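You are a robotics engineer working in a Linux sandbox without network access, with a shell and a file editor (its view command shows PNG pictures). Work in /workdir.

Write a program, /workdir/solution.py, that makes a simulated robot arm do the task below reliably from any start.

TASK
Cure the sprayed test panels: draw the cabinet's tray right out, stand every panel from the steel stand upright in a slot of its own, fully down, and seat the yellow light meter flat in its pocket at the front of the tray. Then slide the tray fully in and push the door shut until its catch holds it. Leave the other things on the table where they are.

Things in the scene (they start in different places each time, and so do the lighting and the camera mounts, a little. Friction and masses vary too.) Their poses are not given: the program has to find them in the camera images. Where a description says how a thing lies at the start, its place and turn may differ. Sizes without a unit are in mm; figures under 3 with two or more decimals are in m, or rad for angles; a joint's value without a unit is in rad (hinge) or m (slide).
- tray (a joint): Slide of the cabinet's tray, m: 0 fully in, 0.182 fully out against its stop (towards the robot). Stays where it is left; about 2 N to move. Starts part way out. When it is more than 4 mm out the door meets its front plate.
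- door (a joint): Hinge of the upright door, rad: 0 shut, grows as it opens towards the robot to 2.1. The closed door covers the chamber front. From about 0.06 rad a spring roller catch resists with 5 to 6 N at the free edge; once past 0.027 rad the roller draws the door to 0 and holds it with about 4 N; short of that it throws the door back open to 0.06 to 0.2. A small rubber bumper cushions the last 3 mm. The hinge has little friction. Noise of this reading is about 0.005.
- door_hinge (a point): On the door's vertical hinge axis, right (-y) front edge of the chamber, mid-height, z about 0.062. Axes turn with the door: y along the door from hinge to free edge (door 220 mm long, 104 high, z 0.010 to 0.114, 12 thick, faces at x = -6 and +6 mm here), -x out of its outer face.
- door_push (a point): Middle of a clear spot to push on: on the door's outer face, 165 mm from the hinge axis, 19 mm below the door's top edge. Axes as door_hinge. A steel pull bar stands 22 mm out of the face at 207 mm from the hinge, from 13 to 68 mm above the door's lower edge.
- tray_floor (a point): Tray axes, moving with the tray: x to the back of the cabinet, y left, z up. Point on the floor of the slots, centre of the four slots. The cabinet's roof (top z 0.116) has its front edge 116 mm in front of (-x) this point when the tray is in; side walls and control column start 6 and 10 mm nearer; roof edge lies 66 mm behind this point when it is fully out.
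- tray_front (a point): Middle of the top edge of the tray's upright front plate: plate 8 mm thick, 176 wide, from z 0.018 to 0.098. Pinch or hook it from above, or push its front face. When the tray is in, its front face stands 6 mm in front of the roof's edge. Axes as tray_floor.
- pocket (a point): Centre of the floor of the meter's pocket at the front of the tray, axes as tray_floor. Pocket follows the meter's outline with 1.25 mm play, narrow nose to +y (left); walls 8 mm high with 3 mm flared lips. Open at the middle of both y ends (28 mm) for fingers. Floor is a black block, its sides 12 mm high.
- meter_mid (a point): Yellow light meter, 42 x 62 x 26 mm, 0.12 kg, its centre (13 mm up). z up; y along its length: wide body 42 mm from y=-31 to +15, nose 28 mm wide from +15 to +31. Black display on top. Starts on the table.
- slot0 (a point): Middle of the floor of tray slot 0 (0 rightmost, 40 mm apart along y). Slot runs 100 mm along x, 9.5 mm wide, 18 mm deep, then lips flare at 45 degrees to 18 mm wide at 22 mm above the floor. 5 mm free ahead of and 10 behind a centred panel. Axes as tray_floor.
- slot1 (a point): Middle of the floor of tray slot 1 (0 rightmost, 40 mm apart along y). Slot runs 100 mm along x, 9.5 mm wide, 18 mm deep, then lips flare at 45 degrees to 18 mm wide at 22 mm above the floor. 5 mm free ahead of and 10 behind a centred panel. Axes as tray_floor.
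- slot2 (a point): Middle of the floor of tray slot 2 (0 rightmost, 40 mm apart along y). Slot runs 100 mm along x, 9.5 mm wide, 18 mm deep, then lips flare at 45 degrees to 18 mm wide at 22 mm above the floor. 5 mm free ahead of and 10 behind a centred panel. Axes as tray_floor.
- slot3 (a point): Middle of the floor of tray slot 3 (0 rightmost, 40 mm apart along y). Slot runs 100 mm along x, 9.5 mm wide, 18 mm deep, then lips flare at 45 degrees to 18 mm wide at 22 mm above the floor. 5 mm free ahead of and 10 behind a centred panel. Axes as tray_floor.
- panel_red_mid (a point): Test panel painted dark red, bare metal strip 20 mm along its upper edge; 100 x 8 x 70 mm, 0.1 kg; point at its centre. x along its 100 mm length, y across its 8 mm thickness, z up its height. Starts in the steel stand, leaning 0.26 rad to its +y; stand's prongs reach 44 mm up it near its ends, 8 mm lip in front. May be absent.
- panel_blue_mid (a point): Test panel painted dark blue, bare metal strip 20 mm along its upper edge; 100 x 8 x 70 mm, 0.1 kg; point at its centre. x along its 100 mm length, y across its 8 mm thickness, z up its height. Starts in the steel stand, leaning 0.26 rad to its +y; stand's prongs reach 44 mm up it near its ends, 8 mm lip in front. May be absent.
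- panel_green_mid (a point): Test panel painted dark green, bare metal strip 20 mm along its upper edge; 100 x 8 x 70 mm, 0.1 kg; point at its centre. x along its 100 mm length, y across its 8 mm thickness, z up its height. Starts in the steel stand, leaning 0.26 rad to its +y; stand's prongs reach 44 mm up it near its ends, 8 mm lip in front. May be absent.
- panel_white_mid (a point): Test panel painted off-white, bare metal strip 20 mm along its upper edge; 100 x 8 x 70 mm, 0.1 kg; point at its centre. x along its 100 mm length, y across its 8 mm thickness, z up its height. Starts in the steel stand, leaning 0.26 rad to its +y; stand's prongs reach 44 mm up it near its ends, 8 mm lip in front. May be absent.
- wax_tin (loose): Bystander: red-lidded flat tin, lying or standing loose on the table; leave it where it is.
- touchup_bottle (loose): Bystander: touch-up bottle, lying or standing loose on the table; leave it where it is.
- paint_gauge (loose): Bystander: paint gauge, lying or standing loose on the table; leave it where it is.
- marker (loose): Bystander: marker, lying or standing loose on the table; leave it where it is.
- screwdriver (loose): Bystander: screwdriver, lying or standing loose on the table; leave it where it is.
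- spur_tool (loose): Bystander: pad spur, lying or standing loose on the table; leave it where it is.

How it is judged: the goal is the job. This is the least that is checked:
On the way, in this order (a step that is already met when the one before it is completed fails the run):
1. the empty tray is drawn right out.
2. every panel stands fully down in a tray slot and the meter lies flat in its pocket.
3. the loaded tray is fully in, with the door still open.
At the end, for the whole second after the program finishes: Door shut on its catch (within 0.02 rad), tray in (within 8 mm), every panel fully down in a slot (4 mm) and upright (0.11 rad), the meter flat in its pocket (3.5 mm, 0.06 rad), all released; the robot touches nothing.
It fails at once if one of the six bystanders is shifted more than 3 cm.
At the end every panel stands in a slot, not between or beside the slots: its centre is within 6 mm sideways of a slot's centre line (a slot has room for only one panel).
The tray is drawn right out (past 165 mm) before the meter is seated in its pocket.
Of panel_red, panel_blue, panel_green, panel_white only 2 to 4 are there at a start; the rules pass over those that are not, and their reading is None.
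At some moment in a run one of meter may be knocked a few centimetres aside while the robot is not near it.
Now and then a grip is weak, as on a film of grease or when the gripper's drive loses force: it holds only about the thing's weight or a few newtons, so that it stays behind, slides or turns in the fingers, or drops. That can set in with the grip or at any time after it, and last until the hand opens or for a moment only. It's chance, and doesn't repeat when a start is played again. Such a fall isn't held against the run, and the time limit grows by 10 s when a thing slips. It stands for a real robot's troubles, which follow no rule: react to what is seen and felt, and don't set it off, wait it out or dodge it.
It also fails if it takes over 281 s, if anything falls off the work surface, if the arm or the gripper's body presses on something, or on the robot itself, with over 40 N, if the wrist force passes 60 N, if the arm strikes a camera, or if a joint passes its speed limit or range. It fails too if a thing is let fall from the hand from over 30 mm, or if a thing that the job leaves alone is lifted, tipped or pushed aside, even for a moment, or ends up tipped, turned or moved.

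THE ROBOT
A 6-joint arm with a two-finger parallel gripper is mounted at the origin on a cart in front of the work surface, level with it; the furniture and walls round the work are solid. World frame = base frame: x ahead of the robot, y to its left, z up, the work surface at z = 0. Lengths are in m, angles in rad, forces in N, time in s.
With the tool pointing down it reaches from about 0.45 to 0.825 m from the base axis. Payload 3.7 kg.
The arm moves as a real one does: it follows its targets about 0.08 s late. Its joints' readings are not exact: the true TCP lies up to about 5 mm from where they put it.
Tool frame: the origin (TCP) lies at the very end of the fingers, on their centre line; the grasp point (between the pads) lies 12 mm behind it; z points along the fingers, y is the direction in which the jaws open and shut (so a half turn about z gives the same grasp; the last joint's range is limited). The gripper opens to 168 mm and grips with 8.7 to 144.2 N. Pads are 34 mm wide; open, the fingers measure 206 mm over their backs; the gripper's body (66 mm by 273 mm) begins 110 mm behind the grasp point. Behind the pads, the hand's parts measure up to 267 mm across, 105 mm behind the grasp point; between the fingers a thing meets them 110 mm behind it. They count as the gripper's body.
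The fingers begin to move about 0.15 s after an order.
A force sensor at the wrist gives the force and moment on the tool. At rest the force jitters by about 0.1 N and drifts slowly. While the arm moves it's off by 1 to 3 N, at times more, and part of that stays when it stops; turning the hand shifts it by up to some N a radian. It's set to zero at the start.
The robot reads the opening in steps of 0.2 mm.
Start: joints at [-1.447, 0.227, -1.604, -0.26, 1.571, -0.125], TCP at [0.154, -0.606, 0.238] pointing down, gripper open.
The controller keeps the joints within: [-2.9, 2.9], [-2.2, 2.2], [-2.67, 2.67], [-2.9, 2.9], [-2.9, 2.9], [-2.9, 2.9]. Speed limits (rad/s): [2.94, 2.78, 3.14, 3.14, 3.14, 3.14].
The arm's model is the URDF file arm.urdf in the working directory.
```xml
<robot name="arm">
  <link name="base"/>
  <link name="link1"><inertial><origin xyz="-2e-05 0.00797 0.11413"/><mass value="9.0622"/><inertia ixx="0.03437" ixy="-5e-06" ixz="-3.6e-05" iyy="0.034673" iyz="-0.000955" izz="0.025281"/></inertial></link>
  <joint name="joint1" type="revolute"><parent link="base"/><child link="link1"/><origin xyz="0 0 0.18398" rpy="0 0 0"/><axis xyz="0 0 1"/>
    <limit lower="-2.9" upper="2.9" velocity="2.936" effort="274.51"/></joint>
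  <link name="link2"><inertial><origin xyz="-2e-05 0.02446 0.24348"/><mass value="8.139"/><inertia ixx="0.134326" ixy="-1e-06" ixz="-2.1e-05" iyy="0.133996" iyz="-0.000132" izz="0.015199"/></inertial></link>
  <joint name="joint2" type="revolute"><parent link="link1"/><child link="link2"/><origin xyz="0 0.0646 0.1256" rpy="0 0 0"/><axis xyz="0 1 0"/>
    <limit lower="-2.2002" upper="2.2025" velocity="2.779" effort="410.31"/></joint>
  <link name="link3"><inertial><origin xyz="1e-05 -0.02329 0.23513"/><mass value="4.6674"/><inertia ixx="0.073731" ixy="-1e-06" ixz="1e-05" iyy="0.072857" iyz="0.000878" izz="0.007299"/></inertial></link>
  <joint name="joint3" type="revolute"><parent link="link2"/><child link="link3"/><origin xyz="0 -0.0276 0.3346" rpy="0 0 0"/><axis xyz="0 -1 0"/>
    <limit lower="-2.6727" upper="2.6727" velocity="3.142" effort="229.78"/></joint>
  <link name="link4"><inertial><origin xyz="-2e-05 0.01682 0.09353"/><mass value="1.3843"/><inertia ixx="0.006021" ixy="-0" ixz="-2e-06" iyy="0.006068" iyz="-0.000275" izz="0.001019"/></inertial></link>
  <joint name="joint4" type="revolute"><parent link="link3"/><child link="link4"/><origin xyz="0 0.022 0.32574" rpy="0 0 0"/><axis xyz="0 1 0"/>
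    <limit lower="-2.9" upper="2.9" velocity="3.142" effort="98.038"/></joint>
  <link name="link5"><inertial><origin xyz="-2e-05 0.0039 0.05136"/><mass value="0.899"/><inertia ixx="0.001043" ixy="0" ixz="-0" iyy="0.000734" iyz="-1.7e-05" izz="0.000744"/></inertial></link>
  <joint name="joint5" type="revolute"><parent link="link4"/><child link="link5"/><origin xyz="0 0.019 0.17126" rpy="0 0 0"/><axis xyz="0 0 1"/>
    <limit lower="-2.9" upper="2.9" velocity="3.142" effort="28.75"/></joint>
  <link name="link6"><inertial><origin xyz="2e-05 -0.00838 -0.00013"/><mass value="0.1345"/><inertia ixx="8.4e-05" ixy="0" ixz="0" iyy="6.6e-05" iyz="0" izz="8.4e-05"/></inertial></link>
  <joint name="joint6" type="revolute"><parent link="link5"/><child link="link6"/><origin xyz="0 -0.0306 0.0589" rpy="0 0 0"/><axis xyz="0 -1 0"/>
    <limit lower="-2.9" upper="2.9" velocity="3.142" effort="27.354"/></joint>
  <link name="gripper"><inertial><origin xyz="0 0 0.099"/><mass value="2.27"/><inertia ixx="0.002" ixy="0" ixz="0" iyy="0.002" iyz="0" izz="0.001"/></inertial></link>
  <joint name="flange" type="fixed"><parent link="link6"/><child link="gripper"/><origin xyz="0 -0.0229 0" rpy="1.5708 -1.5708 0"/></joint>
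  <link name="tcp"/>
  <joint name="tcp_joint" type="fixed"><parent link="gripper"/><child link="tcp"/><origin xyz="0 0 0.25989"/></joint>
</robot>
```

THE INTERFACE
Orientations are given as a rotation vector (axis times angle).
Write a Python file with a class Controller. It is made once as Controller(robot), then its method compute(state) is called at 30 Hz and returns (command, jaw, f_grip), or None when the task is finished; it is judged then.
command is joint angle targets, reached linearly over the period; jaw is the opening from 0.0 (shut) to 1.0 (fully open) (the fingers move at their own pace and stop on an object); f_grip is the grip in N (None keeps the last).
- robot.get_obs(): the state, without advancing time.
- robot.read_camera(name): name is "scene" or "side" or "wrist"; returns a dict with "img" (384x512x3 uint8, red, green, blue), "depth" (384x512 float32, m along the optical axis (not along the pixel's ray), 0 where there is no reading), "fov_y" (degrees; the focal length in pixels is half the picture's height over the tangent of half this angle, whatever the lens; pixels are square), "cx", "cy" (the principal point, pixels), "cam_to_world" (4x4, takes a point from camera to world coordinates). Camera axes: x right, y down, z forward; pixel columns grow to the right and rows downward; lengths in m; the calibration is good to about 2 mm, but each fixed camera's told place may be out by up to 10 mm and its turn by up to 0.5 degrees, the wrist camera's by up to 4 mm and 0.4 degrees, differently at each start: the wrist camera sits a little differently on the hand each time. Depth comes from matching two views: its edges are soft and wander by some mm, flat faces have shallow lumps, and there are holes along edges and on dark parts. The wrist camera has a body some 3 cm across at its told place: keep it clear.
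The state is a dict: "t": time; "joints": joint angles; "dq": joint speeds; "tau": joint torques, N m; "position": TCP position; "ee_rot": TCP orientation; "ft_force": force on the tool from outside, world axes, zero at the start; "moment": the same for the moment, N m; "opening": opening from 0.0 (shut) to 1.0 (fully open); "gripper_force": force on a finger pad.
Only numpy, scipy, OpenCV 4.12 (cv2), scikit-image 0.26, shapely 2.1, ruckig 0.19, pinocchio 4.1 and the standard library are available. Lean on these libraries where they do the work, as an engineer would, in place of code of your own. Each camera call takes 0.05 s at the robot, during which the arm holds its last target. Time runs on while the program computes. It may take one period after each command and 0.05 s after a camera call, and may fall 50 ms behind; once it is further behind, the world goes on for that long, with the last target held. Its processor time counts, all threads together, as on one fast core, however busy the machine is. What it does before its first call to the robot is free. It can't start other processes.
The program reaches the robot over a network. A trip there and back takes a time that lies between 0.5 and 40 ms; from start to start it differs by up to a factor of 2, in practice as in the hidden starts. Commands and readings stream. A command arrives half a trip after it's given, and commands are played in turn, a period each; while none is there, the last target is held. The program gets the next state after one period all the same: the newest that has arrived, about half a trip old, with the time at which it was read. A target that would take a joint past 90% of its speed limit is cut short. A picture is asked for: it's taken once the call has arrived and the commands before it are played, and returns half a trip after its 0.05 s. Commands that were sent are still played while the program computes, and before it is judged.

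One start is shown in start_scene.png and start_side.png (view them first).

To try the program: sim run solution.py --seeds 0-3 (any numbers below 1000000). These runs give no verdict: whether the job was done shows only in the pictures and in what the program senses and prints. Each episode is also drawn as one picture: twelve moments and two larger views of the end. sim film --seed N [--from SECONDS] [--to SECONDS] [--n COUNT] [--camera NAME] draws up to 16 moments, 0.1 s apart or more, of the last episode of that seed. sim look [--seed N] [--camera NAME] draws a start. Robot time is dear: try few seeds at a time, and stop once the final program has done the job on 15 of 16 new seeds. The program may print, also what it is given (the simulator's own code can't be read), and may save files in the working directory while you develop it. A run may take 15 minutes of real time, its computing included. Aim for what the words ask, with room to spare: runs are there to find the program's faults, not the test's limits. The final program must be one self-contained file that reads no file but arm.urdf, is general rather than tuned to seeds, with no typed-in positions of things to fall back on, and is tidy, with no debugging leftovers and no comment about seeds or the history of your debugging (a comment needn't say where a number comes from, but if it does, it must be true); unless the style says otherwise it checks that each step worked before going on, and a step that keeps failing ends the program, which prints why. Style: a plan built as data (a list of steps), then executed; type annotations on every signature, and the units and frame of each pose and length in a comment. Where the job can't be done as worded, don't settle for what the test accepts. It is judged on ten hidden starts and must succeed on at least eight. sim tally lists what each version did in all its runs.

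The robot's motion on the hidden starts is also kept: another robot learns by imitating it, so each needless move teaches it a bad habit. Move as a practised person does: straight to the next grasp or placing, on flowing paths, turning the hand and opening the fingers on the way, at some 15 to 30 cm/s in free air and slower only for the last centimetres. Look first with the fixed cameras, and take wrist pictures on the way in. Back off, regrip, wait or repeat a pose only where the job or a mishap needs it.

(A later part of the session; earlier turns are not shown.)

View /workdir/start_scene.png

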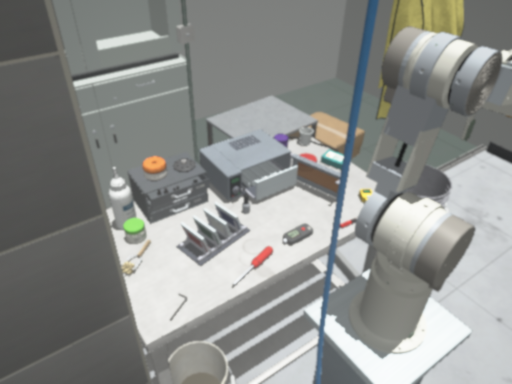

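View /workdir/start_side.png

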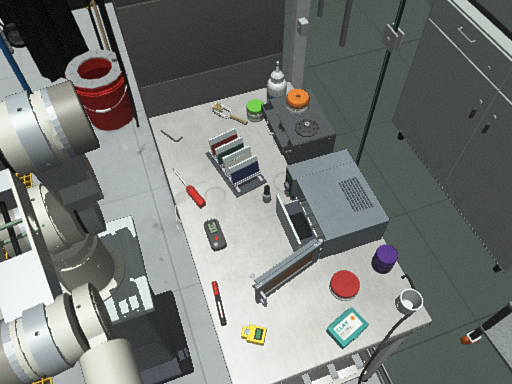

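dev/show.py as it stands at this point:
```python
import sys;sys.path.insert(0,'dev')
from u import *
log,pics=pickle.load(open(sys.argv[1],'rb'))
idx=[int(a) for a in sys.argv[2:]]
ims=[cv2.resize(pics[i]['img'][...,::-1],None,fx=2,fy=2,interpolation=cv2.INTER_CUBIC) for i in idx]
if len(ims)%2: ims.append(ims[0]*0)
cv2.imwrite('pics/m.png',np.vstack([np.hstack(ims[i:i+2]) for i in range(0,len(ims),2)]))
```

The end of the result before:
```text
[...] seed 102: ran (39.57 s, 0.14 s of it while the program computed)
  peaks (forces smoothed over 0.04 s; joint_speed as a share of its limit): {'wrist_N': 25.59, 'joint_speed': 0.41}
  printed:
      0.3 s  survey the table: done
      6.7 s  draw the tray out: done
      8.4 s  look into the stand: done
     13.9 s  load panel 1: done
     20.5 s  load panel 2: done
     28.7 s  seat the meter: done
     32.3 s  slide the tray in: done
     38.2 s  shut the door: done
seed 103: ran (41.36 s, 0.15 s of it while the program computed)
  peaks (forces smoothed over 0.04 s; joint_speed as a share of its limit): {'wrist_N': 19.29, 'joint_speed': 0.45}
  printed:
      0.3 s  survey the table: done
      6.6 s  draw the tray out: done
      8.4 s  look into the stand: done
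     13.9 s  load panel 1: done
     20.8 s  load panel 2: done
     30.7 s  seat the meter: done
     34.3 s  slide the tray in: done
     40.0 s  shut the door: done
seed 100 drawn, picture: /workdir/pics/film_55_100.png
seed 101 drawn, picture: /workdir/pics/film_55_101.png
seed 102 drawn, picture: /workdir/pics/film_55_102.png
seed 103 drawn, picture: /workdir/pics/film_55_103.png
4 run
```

```bash
cd /workdir && cat > dev/ends.py <<'E'
import sys,cv2,glob,os,numpy as np
rows=[]
for s in sys.argv[1:]:
    f=max(glob.glob(f'pics/film_*_{s}.png'),key=os.path.getmtime);im=cv2.imread(f)
    a=np.vstack([im[450:675,300:600],im[450:675,900:1200]])
    r=np.hstack([a,im[675:1125]]);cv2.putText(r,s,(310,440),0,1,(0,255,255),2);rows.append(r)
cv2.imwrite('pics/m.png',np.vstack(rows))
E
python dev/ends.py 100 101 102 103
```

View /workdir/pics/m.png

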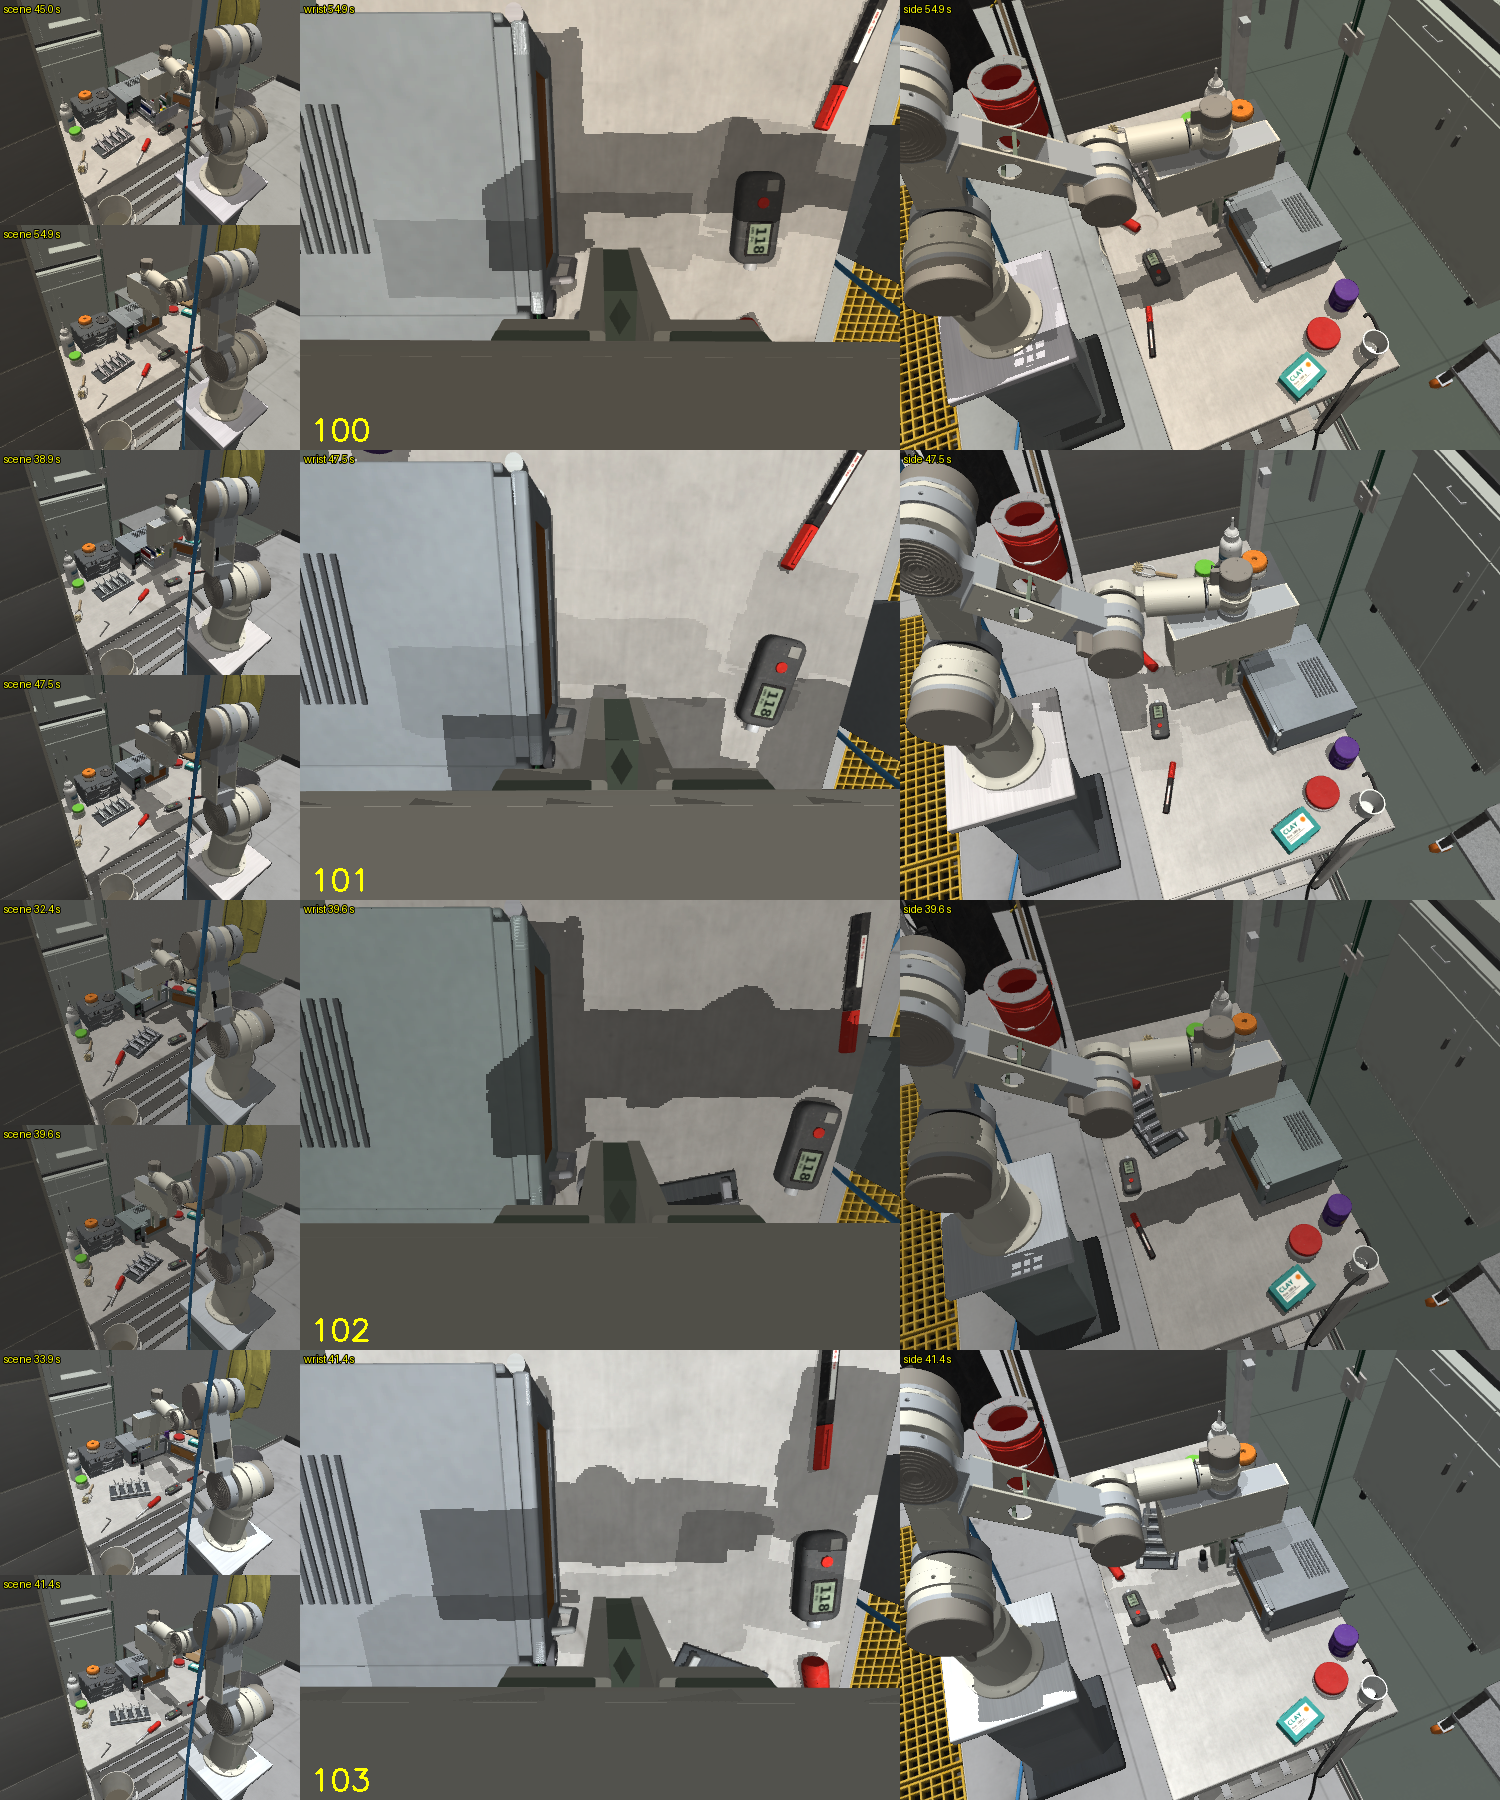

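```bash
cd /workdir && sim run solution.py --seeds 104-107 | grep -vE "survey|draw the tray out: done|look into the stand: done|printed|drawn"; python dev/ends.py 104 105 106 107
```

View /workdir/pics/m.png

```text
seed 104: ran (54.42 s, 0.16 s of it while the program computed)
  peaks (forces smoothed over 0.04 s; joint_speed as a share of its limit): {'wrist_N': 22.6, 'joint_speed': 0.41}
     13.9 s  load panel 1: done
     20.6 s  load panel 2: done
     27.8 s  load panel 3: done
     35.6 s  load panel 4: done
     43.9 s  seat the meter: done
     47.4 s  slide the tray in: done
     53.1 s  shut the door: done
seed 105: ran (52.1 s, 0.12 s of it while the program computed)
  peaks (forces smoothed over 0.04 s; joint_speed as a share of its limit): {'wrist_N': 18.94, 'joint_speed': 0.72}
     14.2 s  load panel 1: done
     21.1 s  load panel 2: done
     28.7 s  load panel 3: done
     41.5 s  seat the meter: done
     45.0 s  slide the tray in: done
     50.7 s  shut the door: done
seed 106: ran (46.96 s, 0.28 s of it while the program computed)
  peaks (forces smoothed over 0.04 s; joint_speed as a share of its limit): {'wrist_N': 18.65, 'joint_speed': 0.41}
     14.4 s  load panel 1: done
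     21.2 s  load panel 2: done
     29.0 s  load panel 3: done
     36.5 s  seat the meter: done
     40.0 s  slide the tray in: done
     45.6 s  shut the door: done
seed 107: ran (40.78 s, 0.17 s of it while the program computed)
  peaks (forces smoothed over 0.04 s; joint_speed as a share of its limit): {'wrist_N': 28.97, 'joint_speed': 0.41}
     14.7 s  load panel 1: done
     22.2 s  load panel 2: done
     30.2 s  seat the meter: done
     33.8 s  slide the tray in: done
     39.4 s  shut the door: done
4 run
```

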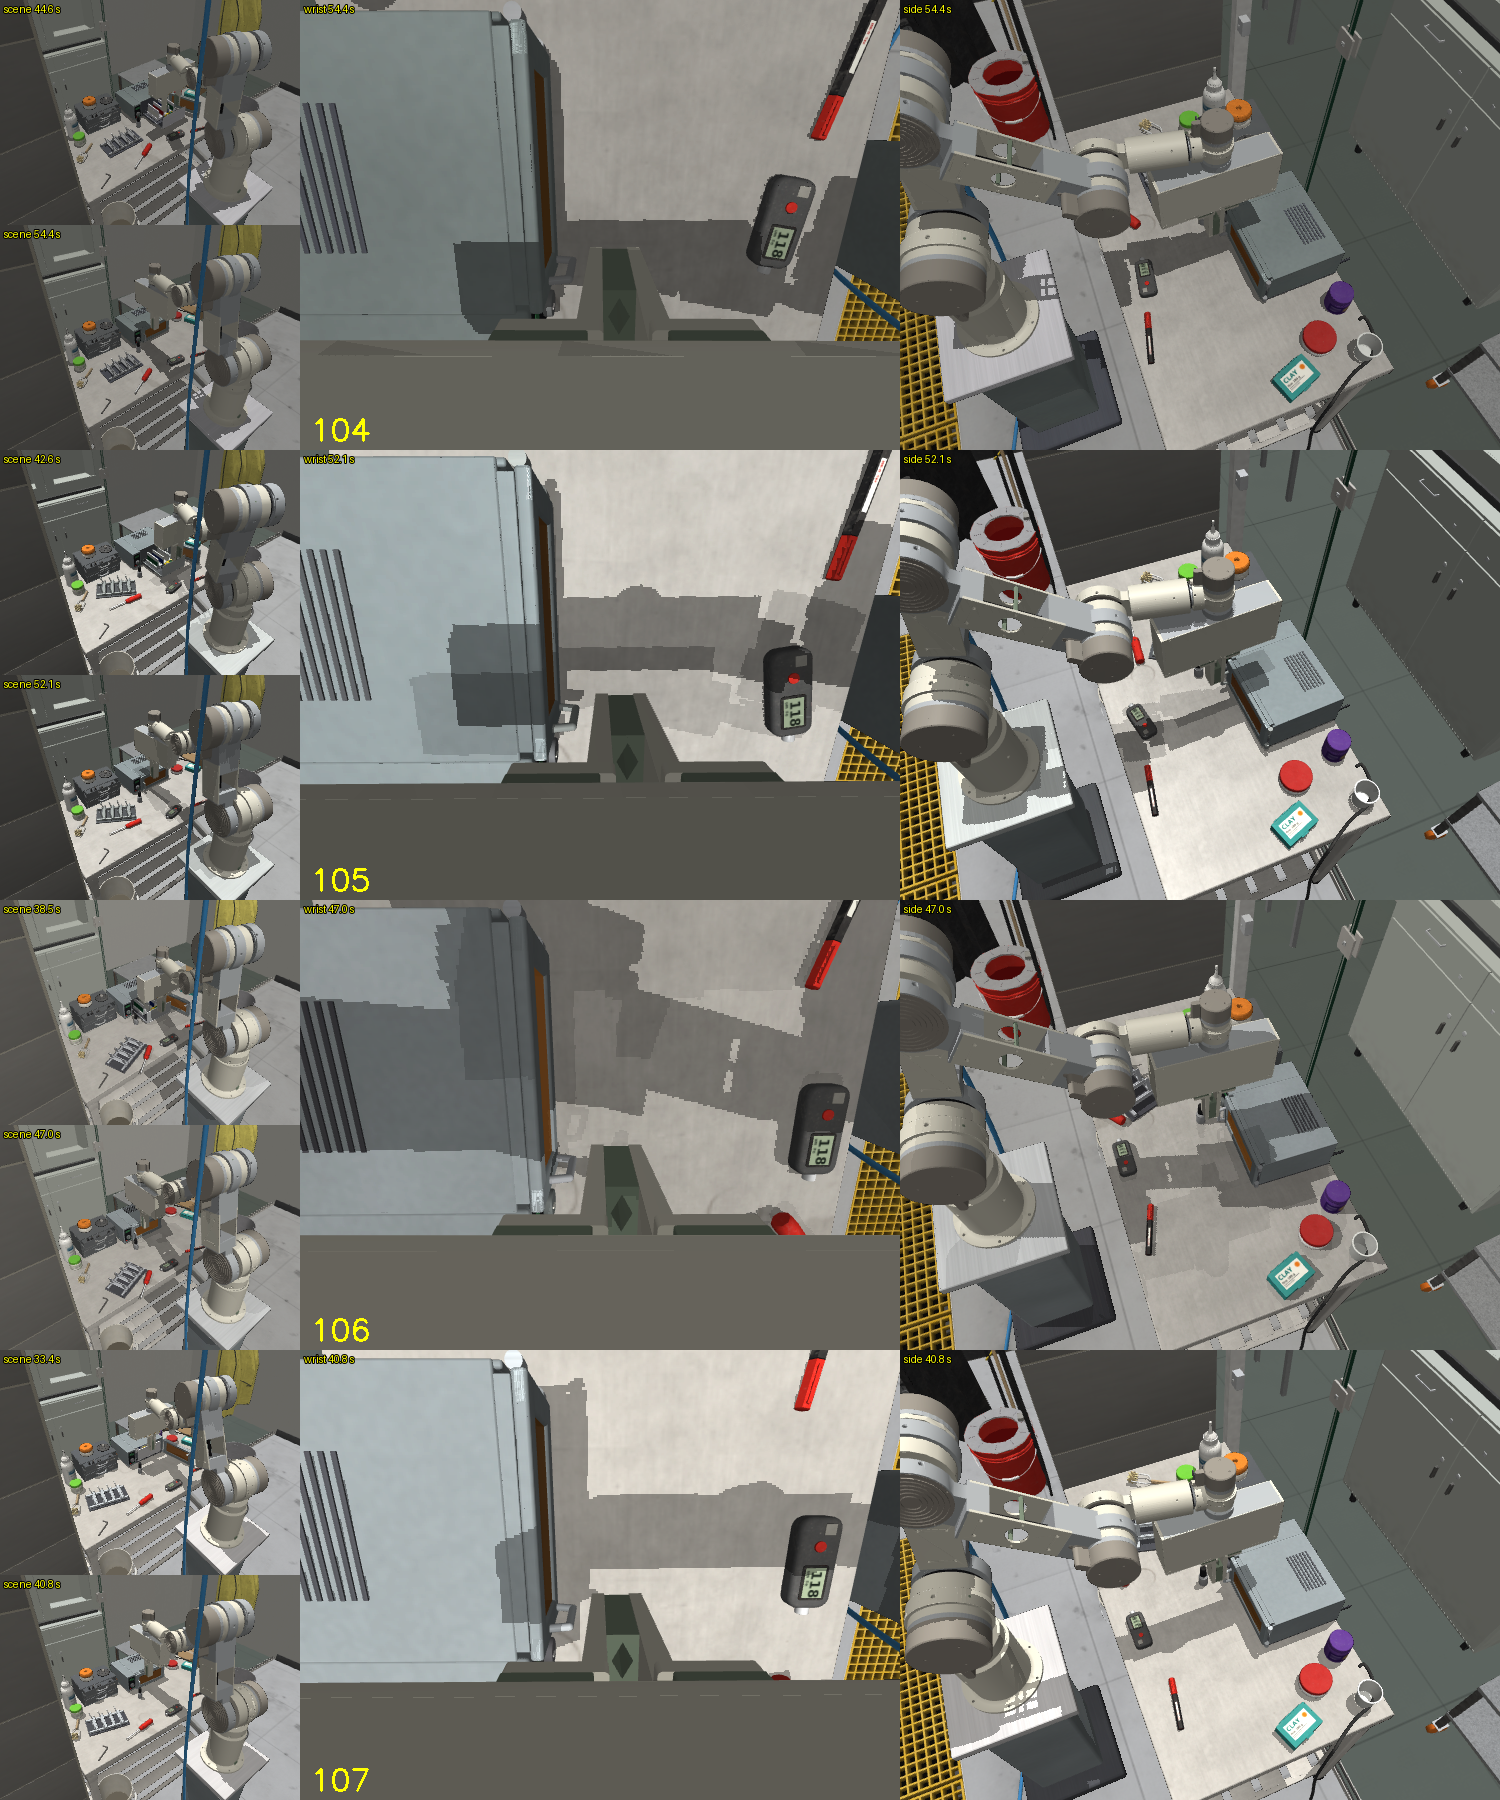

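```bash
cd /workdir && sim run solution.py --seeds 108-111 | grep -vE "survey the table: done|draw the tray out: done|look into the stand: done|printed|drawn"; python dev/ends.py 108 109 110 111
```

View /workdir/pics/m.png

```text
seed 108: ran (58.23 s, 0.26 s of it while the program computed)
  peaks (forces smoothed over 0.04 s; joint_speed as a share of its limit): {'wrist_N': 21.31, 'joint_speed': 0.54}
     13.7 s  load panel 1: done
     20.2 s  load panel 2: done
     27.2 s  load panel 3: done
     34.7 s  load panel 4: done
     47.8 s  seat the meter: done
     51.4 s  slide the tray in: done
     56.9 s  shut the door: done
seed 109: ran (40.1 s, 0.18 s of it while the program computed)
  peaks (forces smoothed over 0.04 s; joint_speed as a share of its limit): {'wrist_N': 19.66, 'joint_speed': 0.41}
     14.4 s  load panel 1: done
     21.4 s  load panel 2: done
     29.4 s  seat the meter: done
     33.0 s  slide the tray in: done
     38.7 s  shut the door: done
seed 110: ran (38.63 s, 0.18 s of it while the program computed)
  peaks (forces smoothed over 0.04 s; joint_speed as a share of its limit): {'wrist_N': 21.19, 'joint_speed': 0.42}
     13.9 s  load panel 1: done
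     20.5 s  load panel 2: done
     28.1 s  seat the meter: done
     31.7 s  slide the tray in: done
     37.3 s  shut the door: done
seed 111: ran (40.17 s, 0.23 s of it while the program computed)
  peaks (forces smoothed over 0.04 s; joint_speed as a share of its limit): {'wrist_N': 26.04, 'joint_speed': 0.6}
     14.1 s  load panel 1: done
     21.4 s  load panel 2: done
     29.7 s  seat the meter: done
     33.2 s  slide the tray in: done
     38.8 s  shut the door: done
4 run
```

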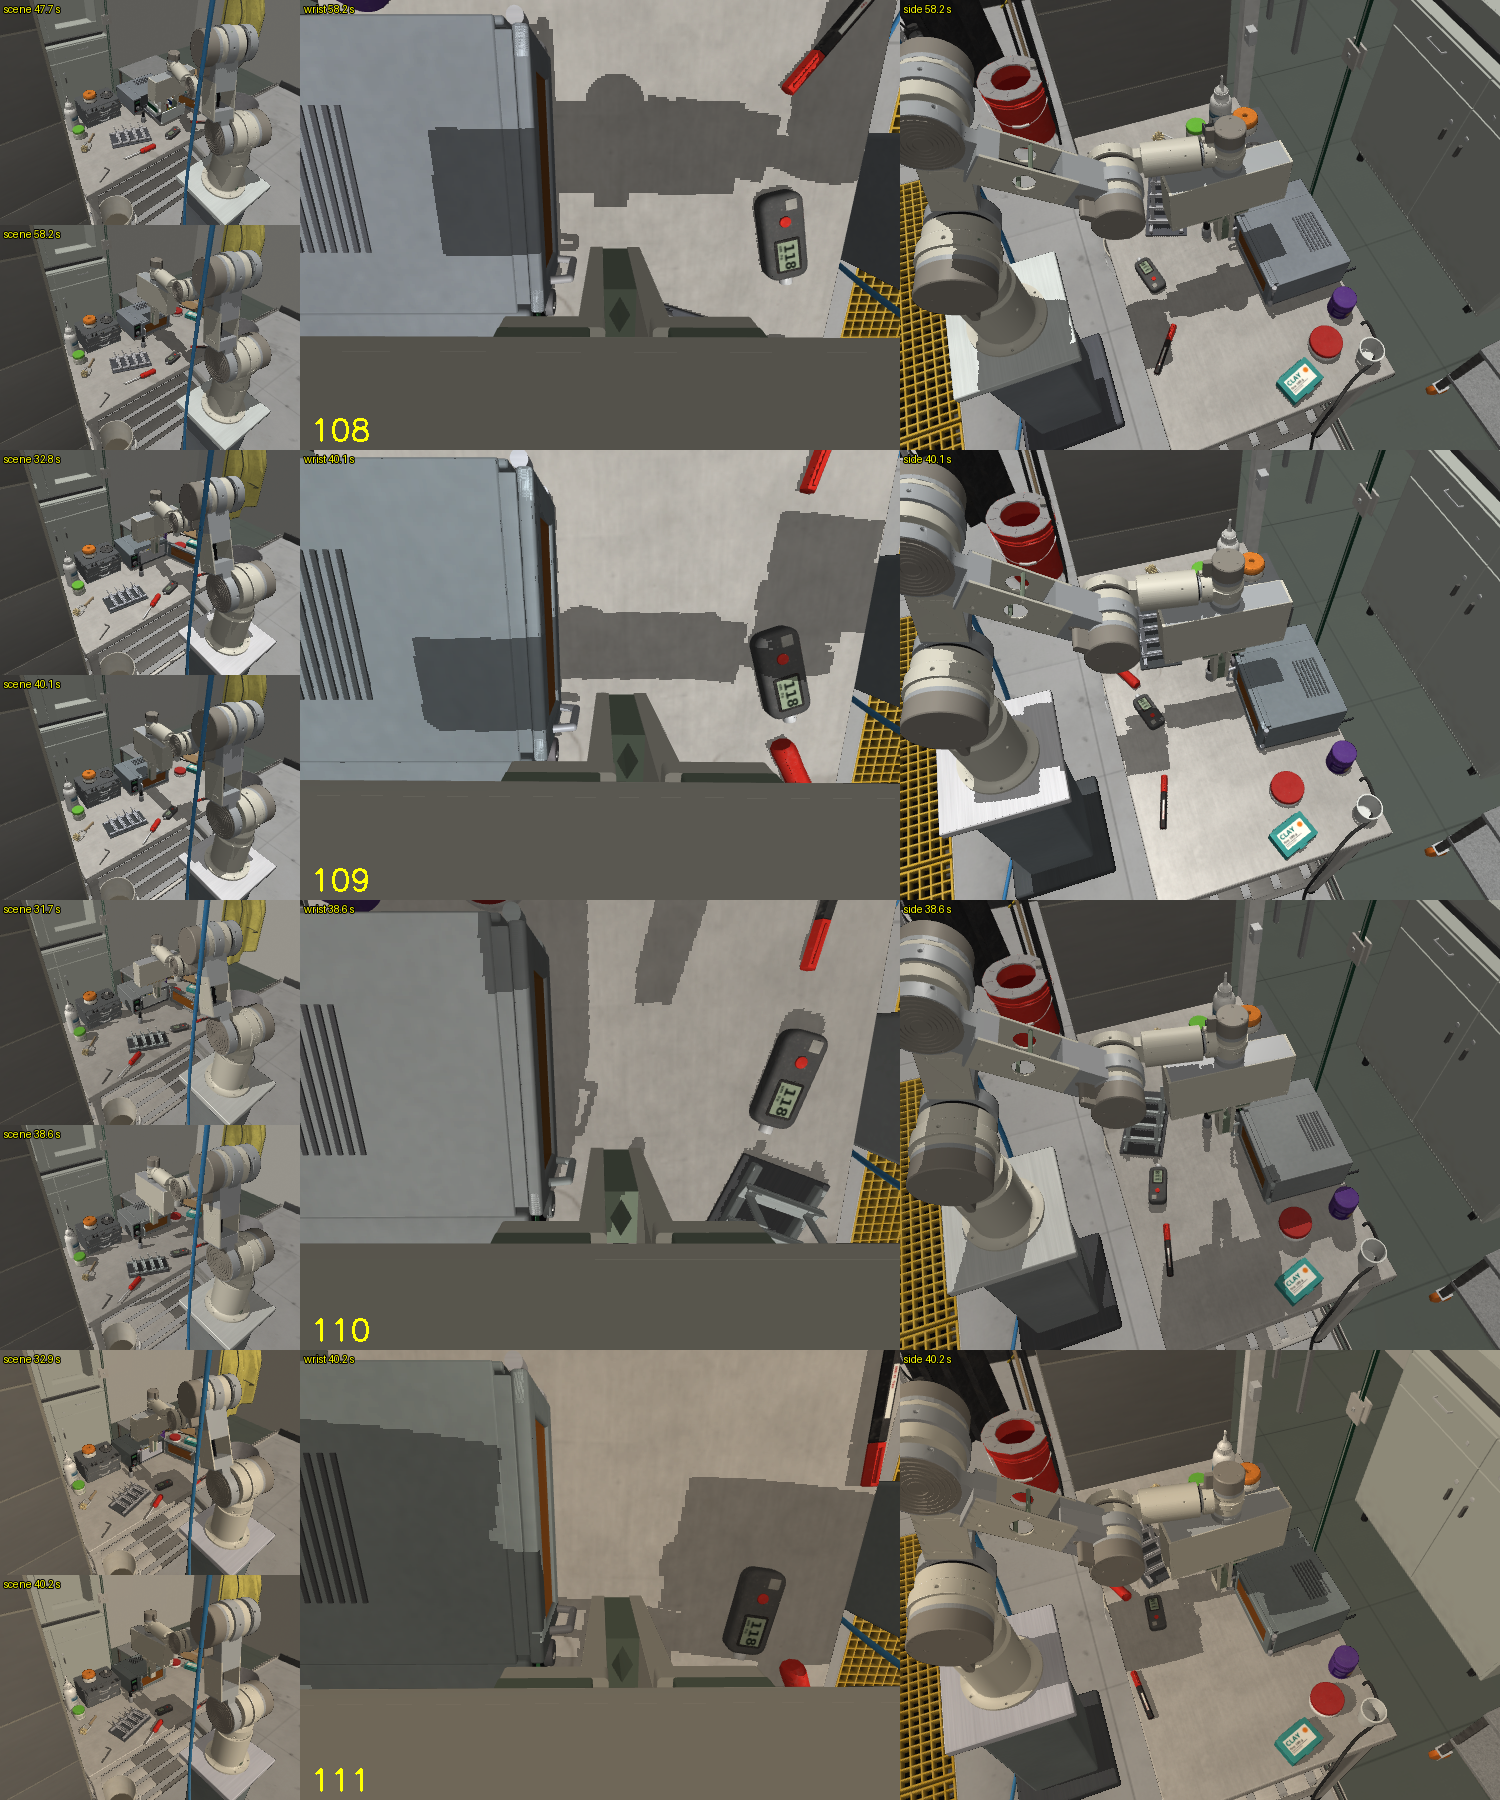

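```bash
cd /workdir && sim run solution.py --seeds 112-115 | grep -vE "survey the table: done|draw the tray out: done|look into the stand: done|printed|drawn"; python dev/ends.py 112 113 114 115; sim tally | tail -4
```

View /workdir/pics/m.png

```text
seed 112: ran (46.72 s, 0.31 s of it while the program computed)
  peaks (forces smoothed over 0.04 s; joint_speed as a share of its limit): {'wrist_N': 21.38, 'joint_speed': 0.41}
     14.2 s  load panel 1: done
     20.9 s  load panel 2: done
     28.6 s  load panel 3: done
     36.2 s  seat the meter: done
     39.8 s  slide the tray in: done
     45.4 s  shut the door: done
seed 113: ran (57.66 s, 0.34 s of it while the program computed)
  peaks (forces smoothed over 0.04 s; joint_speed as a share of its limit): {'wrist_N': 22.88, 'joint_speed': 0.49}
     14.6 s  load panel 1: done
     21.7 s  load panel 2: done
     29.3 s  load panel 3: done
     37.4 s  load panel 4: done
     47.3 s  seat the meter: done
     50.8 s  slide the tray in: done
     56.3 s  shut the door: done
seed 114: ran (47.67 s, 0.35 s of it while the program computed)
  peaks (forces smoothed over 0.04 s; joint_speed as a share of its limit): {'wrist_N': 24.75, 'joint_speed': 0.41}
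     14.1 s  load panel 1: done
     21.0 s  load panel 2: done
     28.4 s  load panel 3: done
     36.9 s  seat the meter: done
     40.5 s  slide the tray in: done
     46.3 s  shut the door: done
seed 115: ran (38.82 s, 0.37 s of it while the program computed)
  peaks (forces smoothed over 0.04 s; joint_speed as a share of its limit): {'wrist_N': 18.95, 'joint_speed': 0.41}
     14.0 s  load panel 1: done
     20.3 s  load panel 2: done
     28.2 s  seat the meter: done
     31.7 s  slide the tray in: done
     37.5 s  shut the door: done
4 run
version 11, dev/w.py: 3 runs, on seeds 20,24-25; peak wrist force 24 N, highest fall 87 mm, largest shift of a thing to be left alone 0 mm
version 12, dev/w.py: 4 runs, on seeds 7,30-32; peak wrist force 32 N, highest fall 0 mm, largest shift of a thing to be left alone 0 mm
version 13, dev/w.py: 4 runs, on seeds 33-36; peak wrist force 64 N, highest fall 59 mm, largest shift of a thing to be left alone 0 mm
version 14, solution.py as it stands: 16 runs, on seeds 100-115; peak wrist force 29 N, highest fall 0 mm, largest shift of a thing to be left alone 0 mm
```

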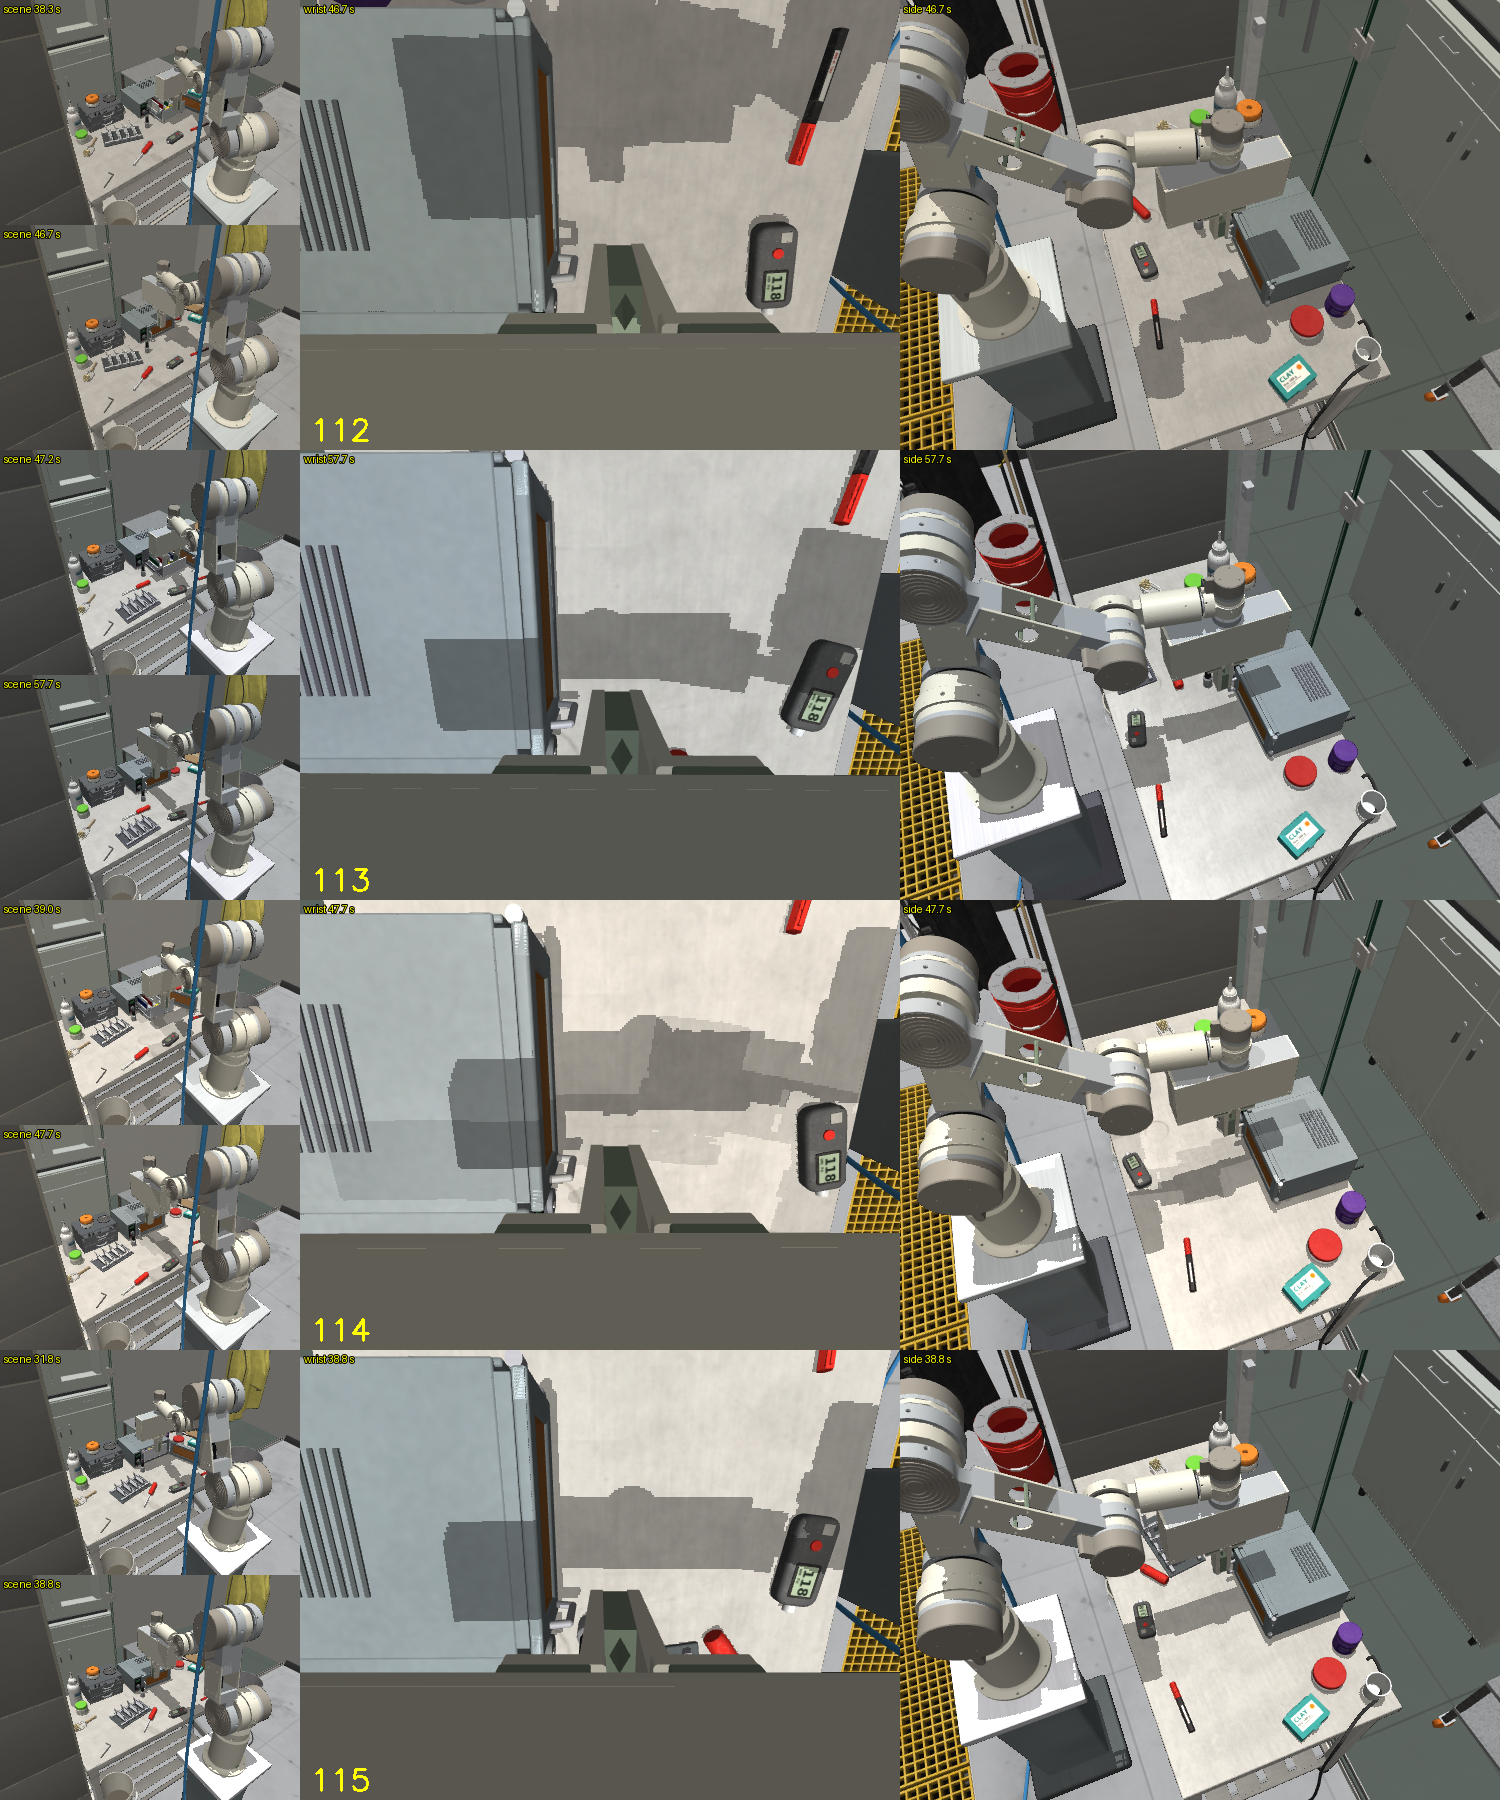

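```bash
cd /workdir && sim film --seed 113 --from 46.2 --to 51 --n 6 --camera wrist; ls -t pics | head -1; cp pics/$(ls -t pics | head -1) pics/m1.png; grep -nE "open\(|print|seed|TODO|debug" solution.py; wc -l solution.py
```

View /workdir/pics/m1.png

```text
picture: /workdir/pics/part_3_113.png
part_3_113.png
973:        print(f"{self.arm.state['t']:5.1f} s  {text}")
1331 solution.py
```

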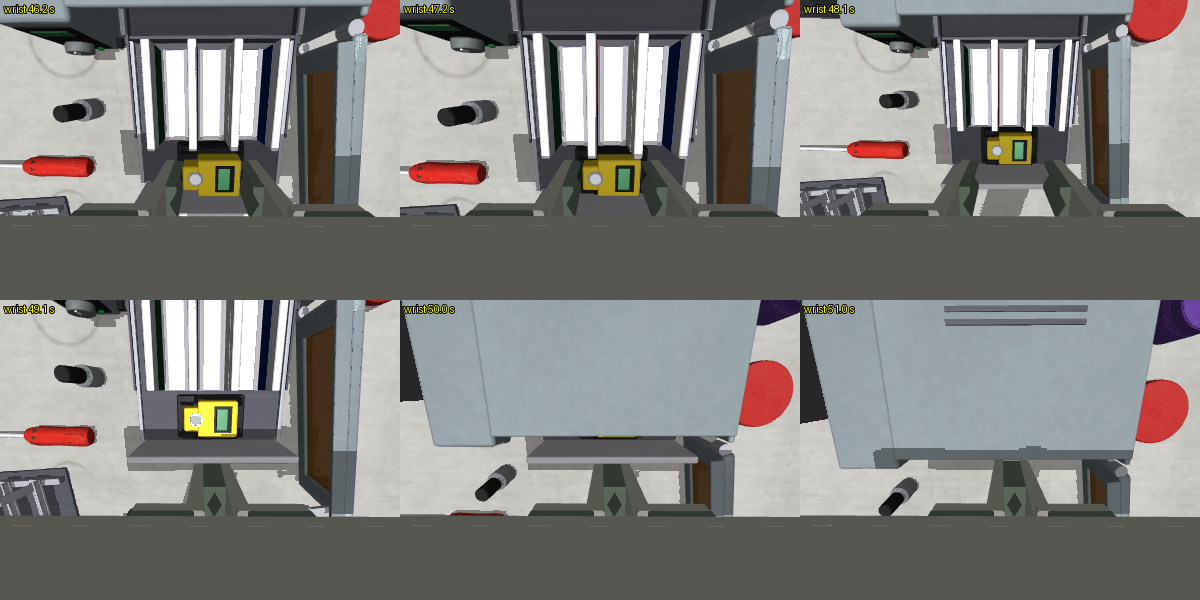

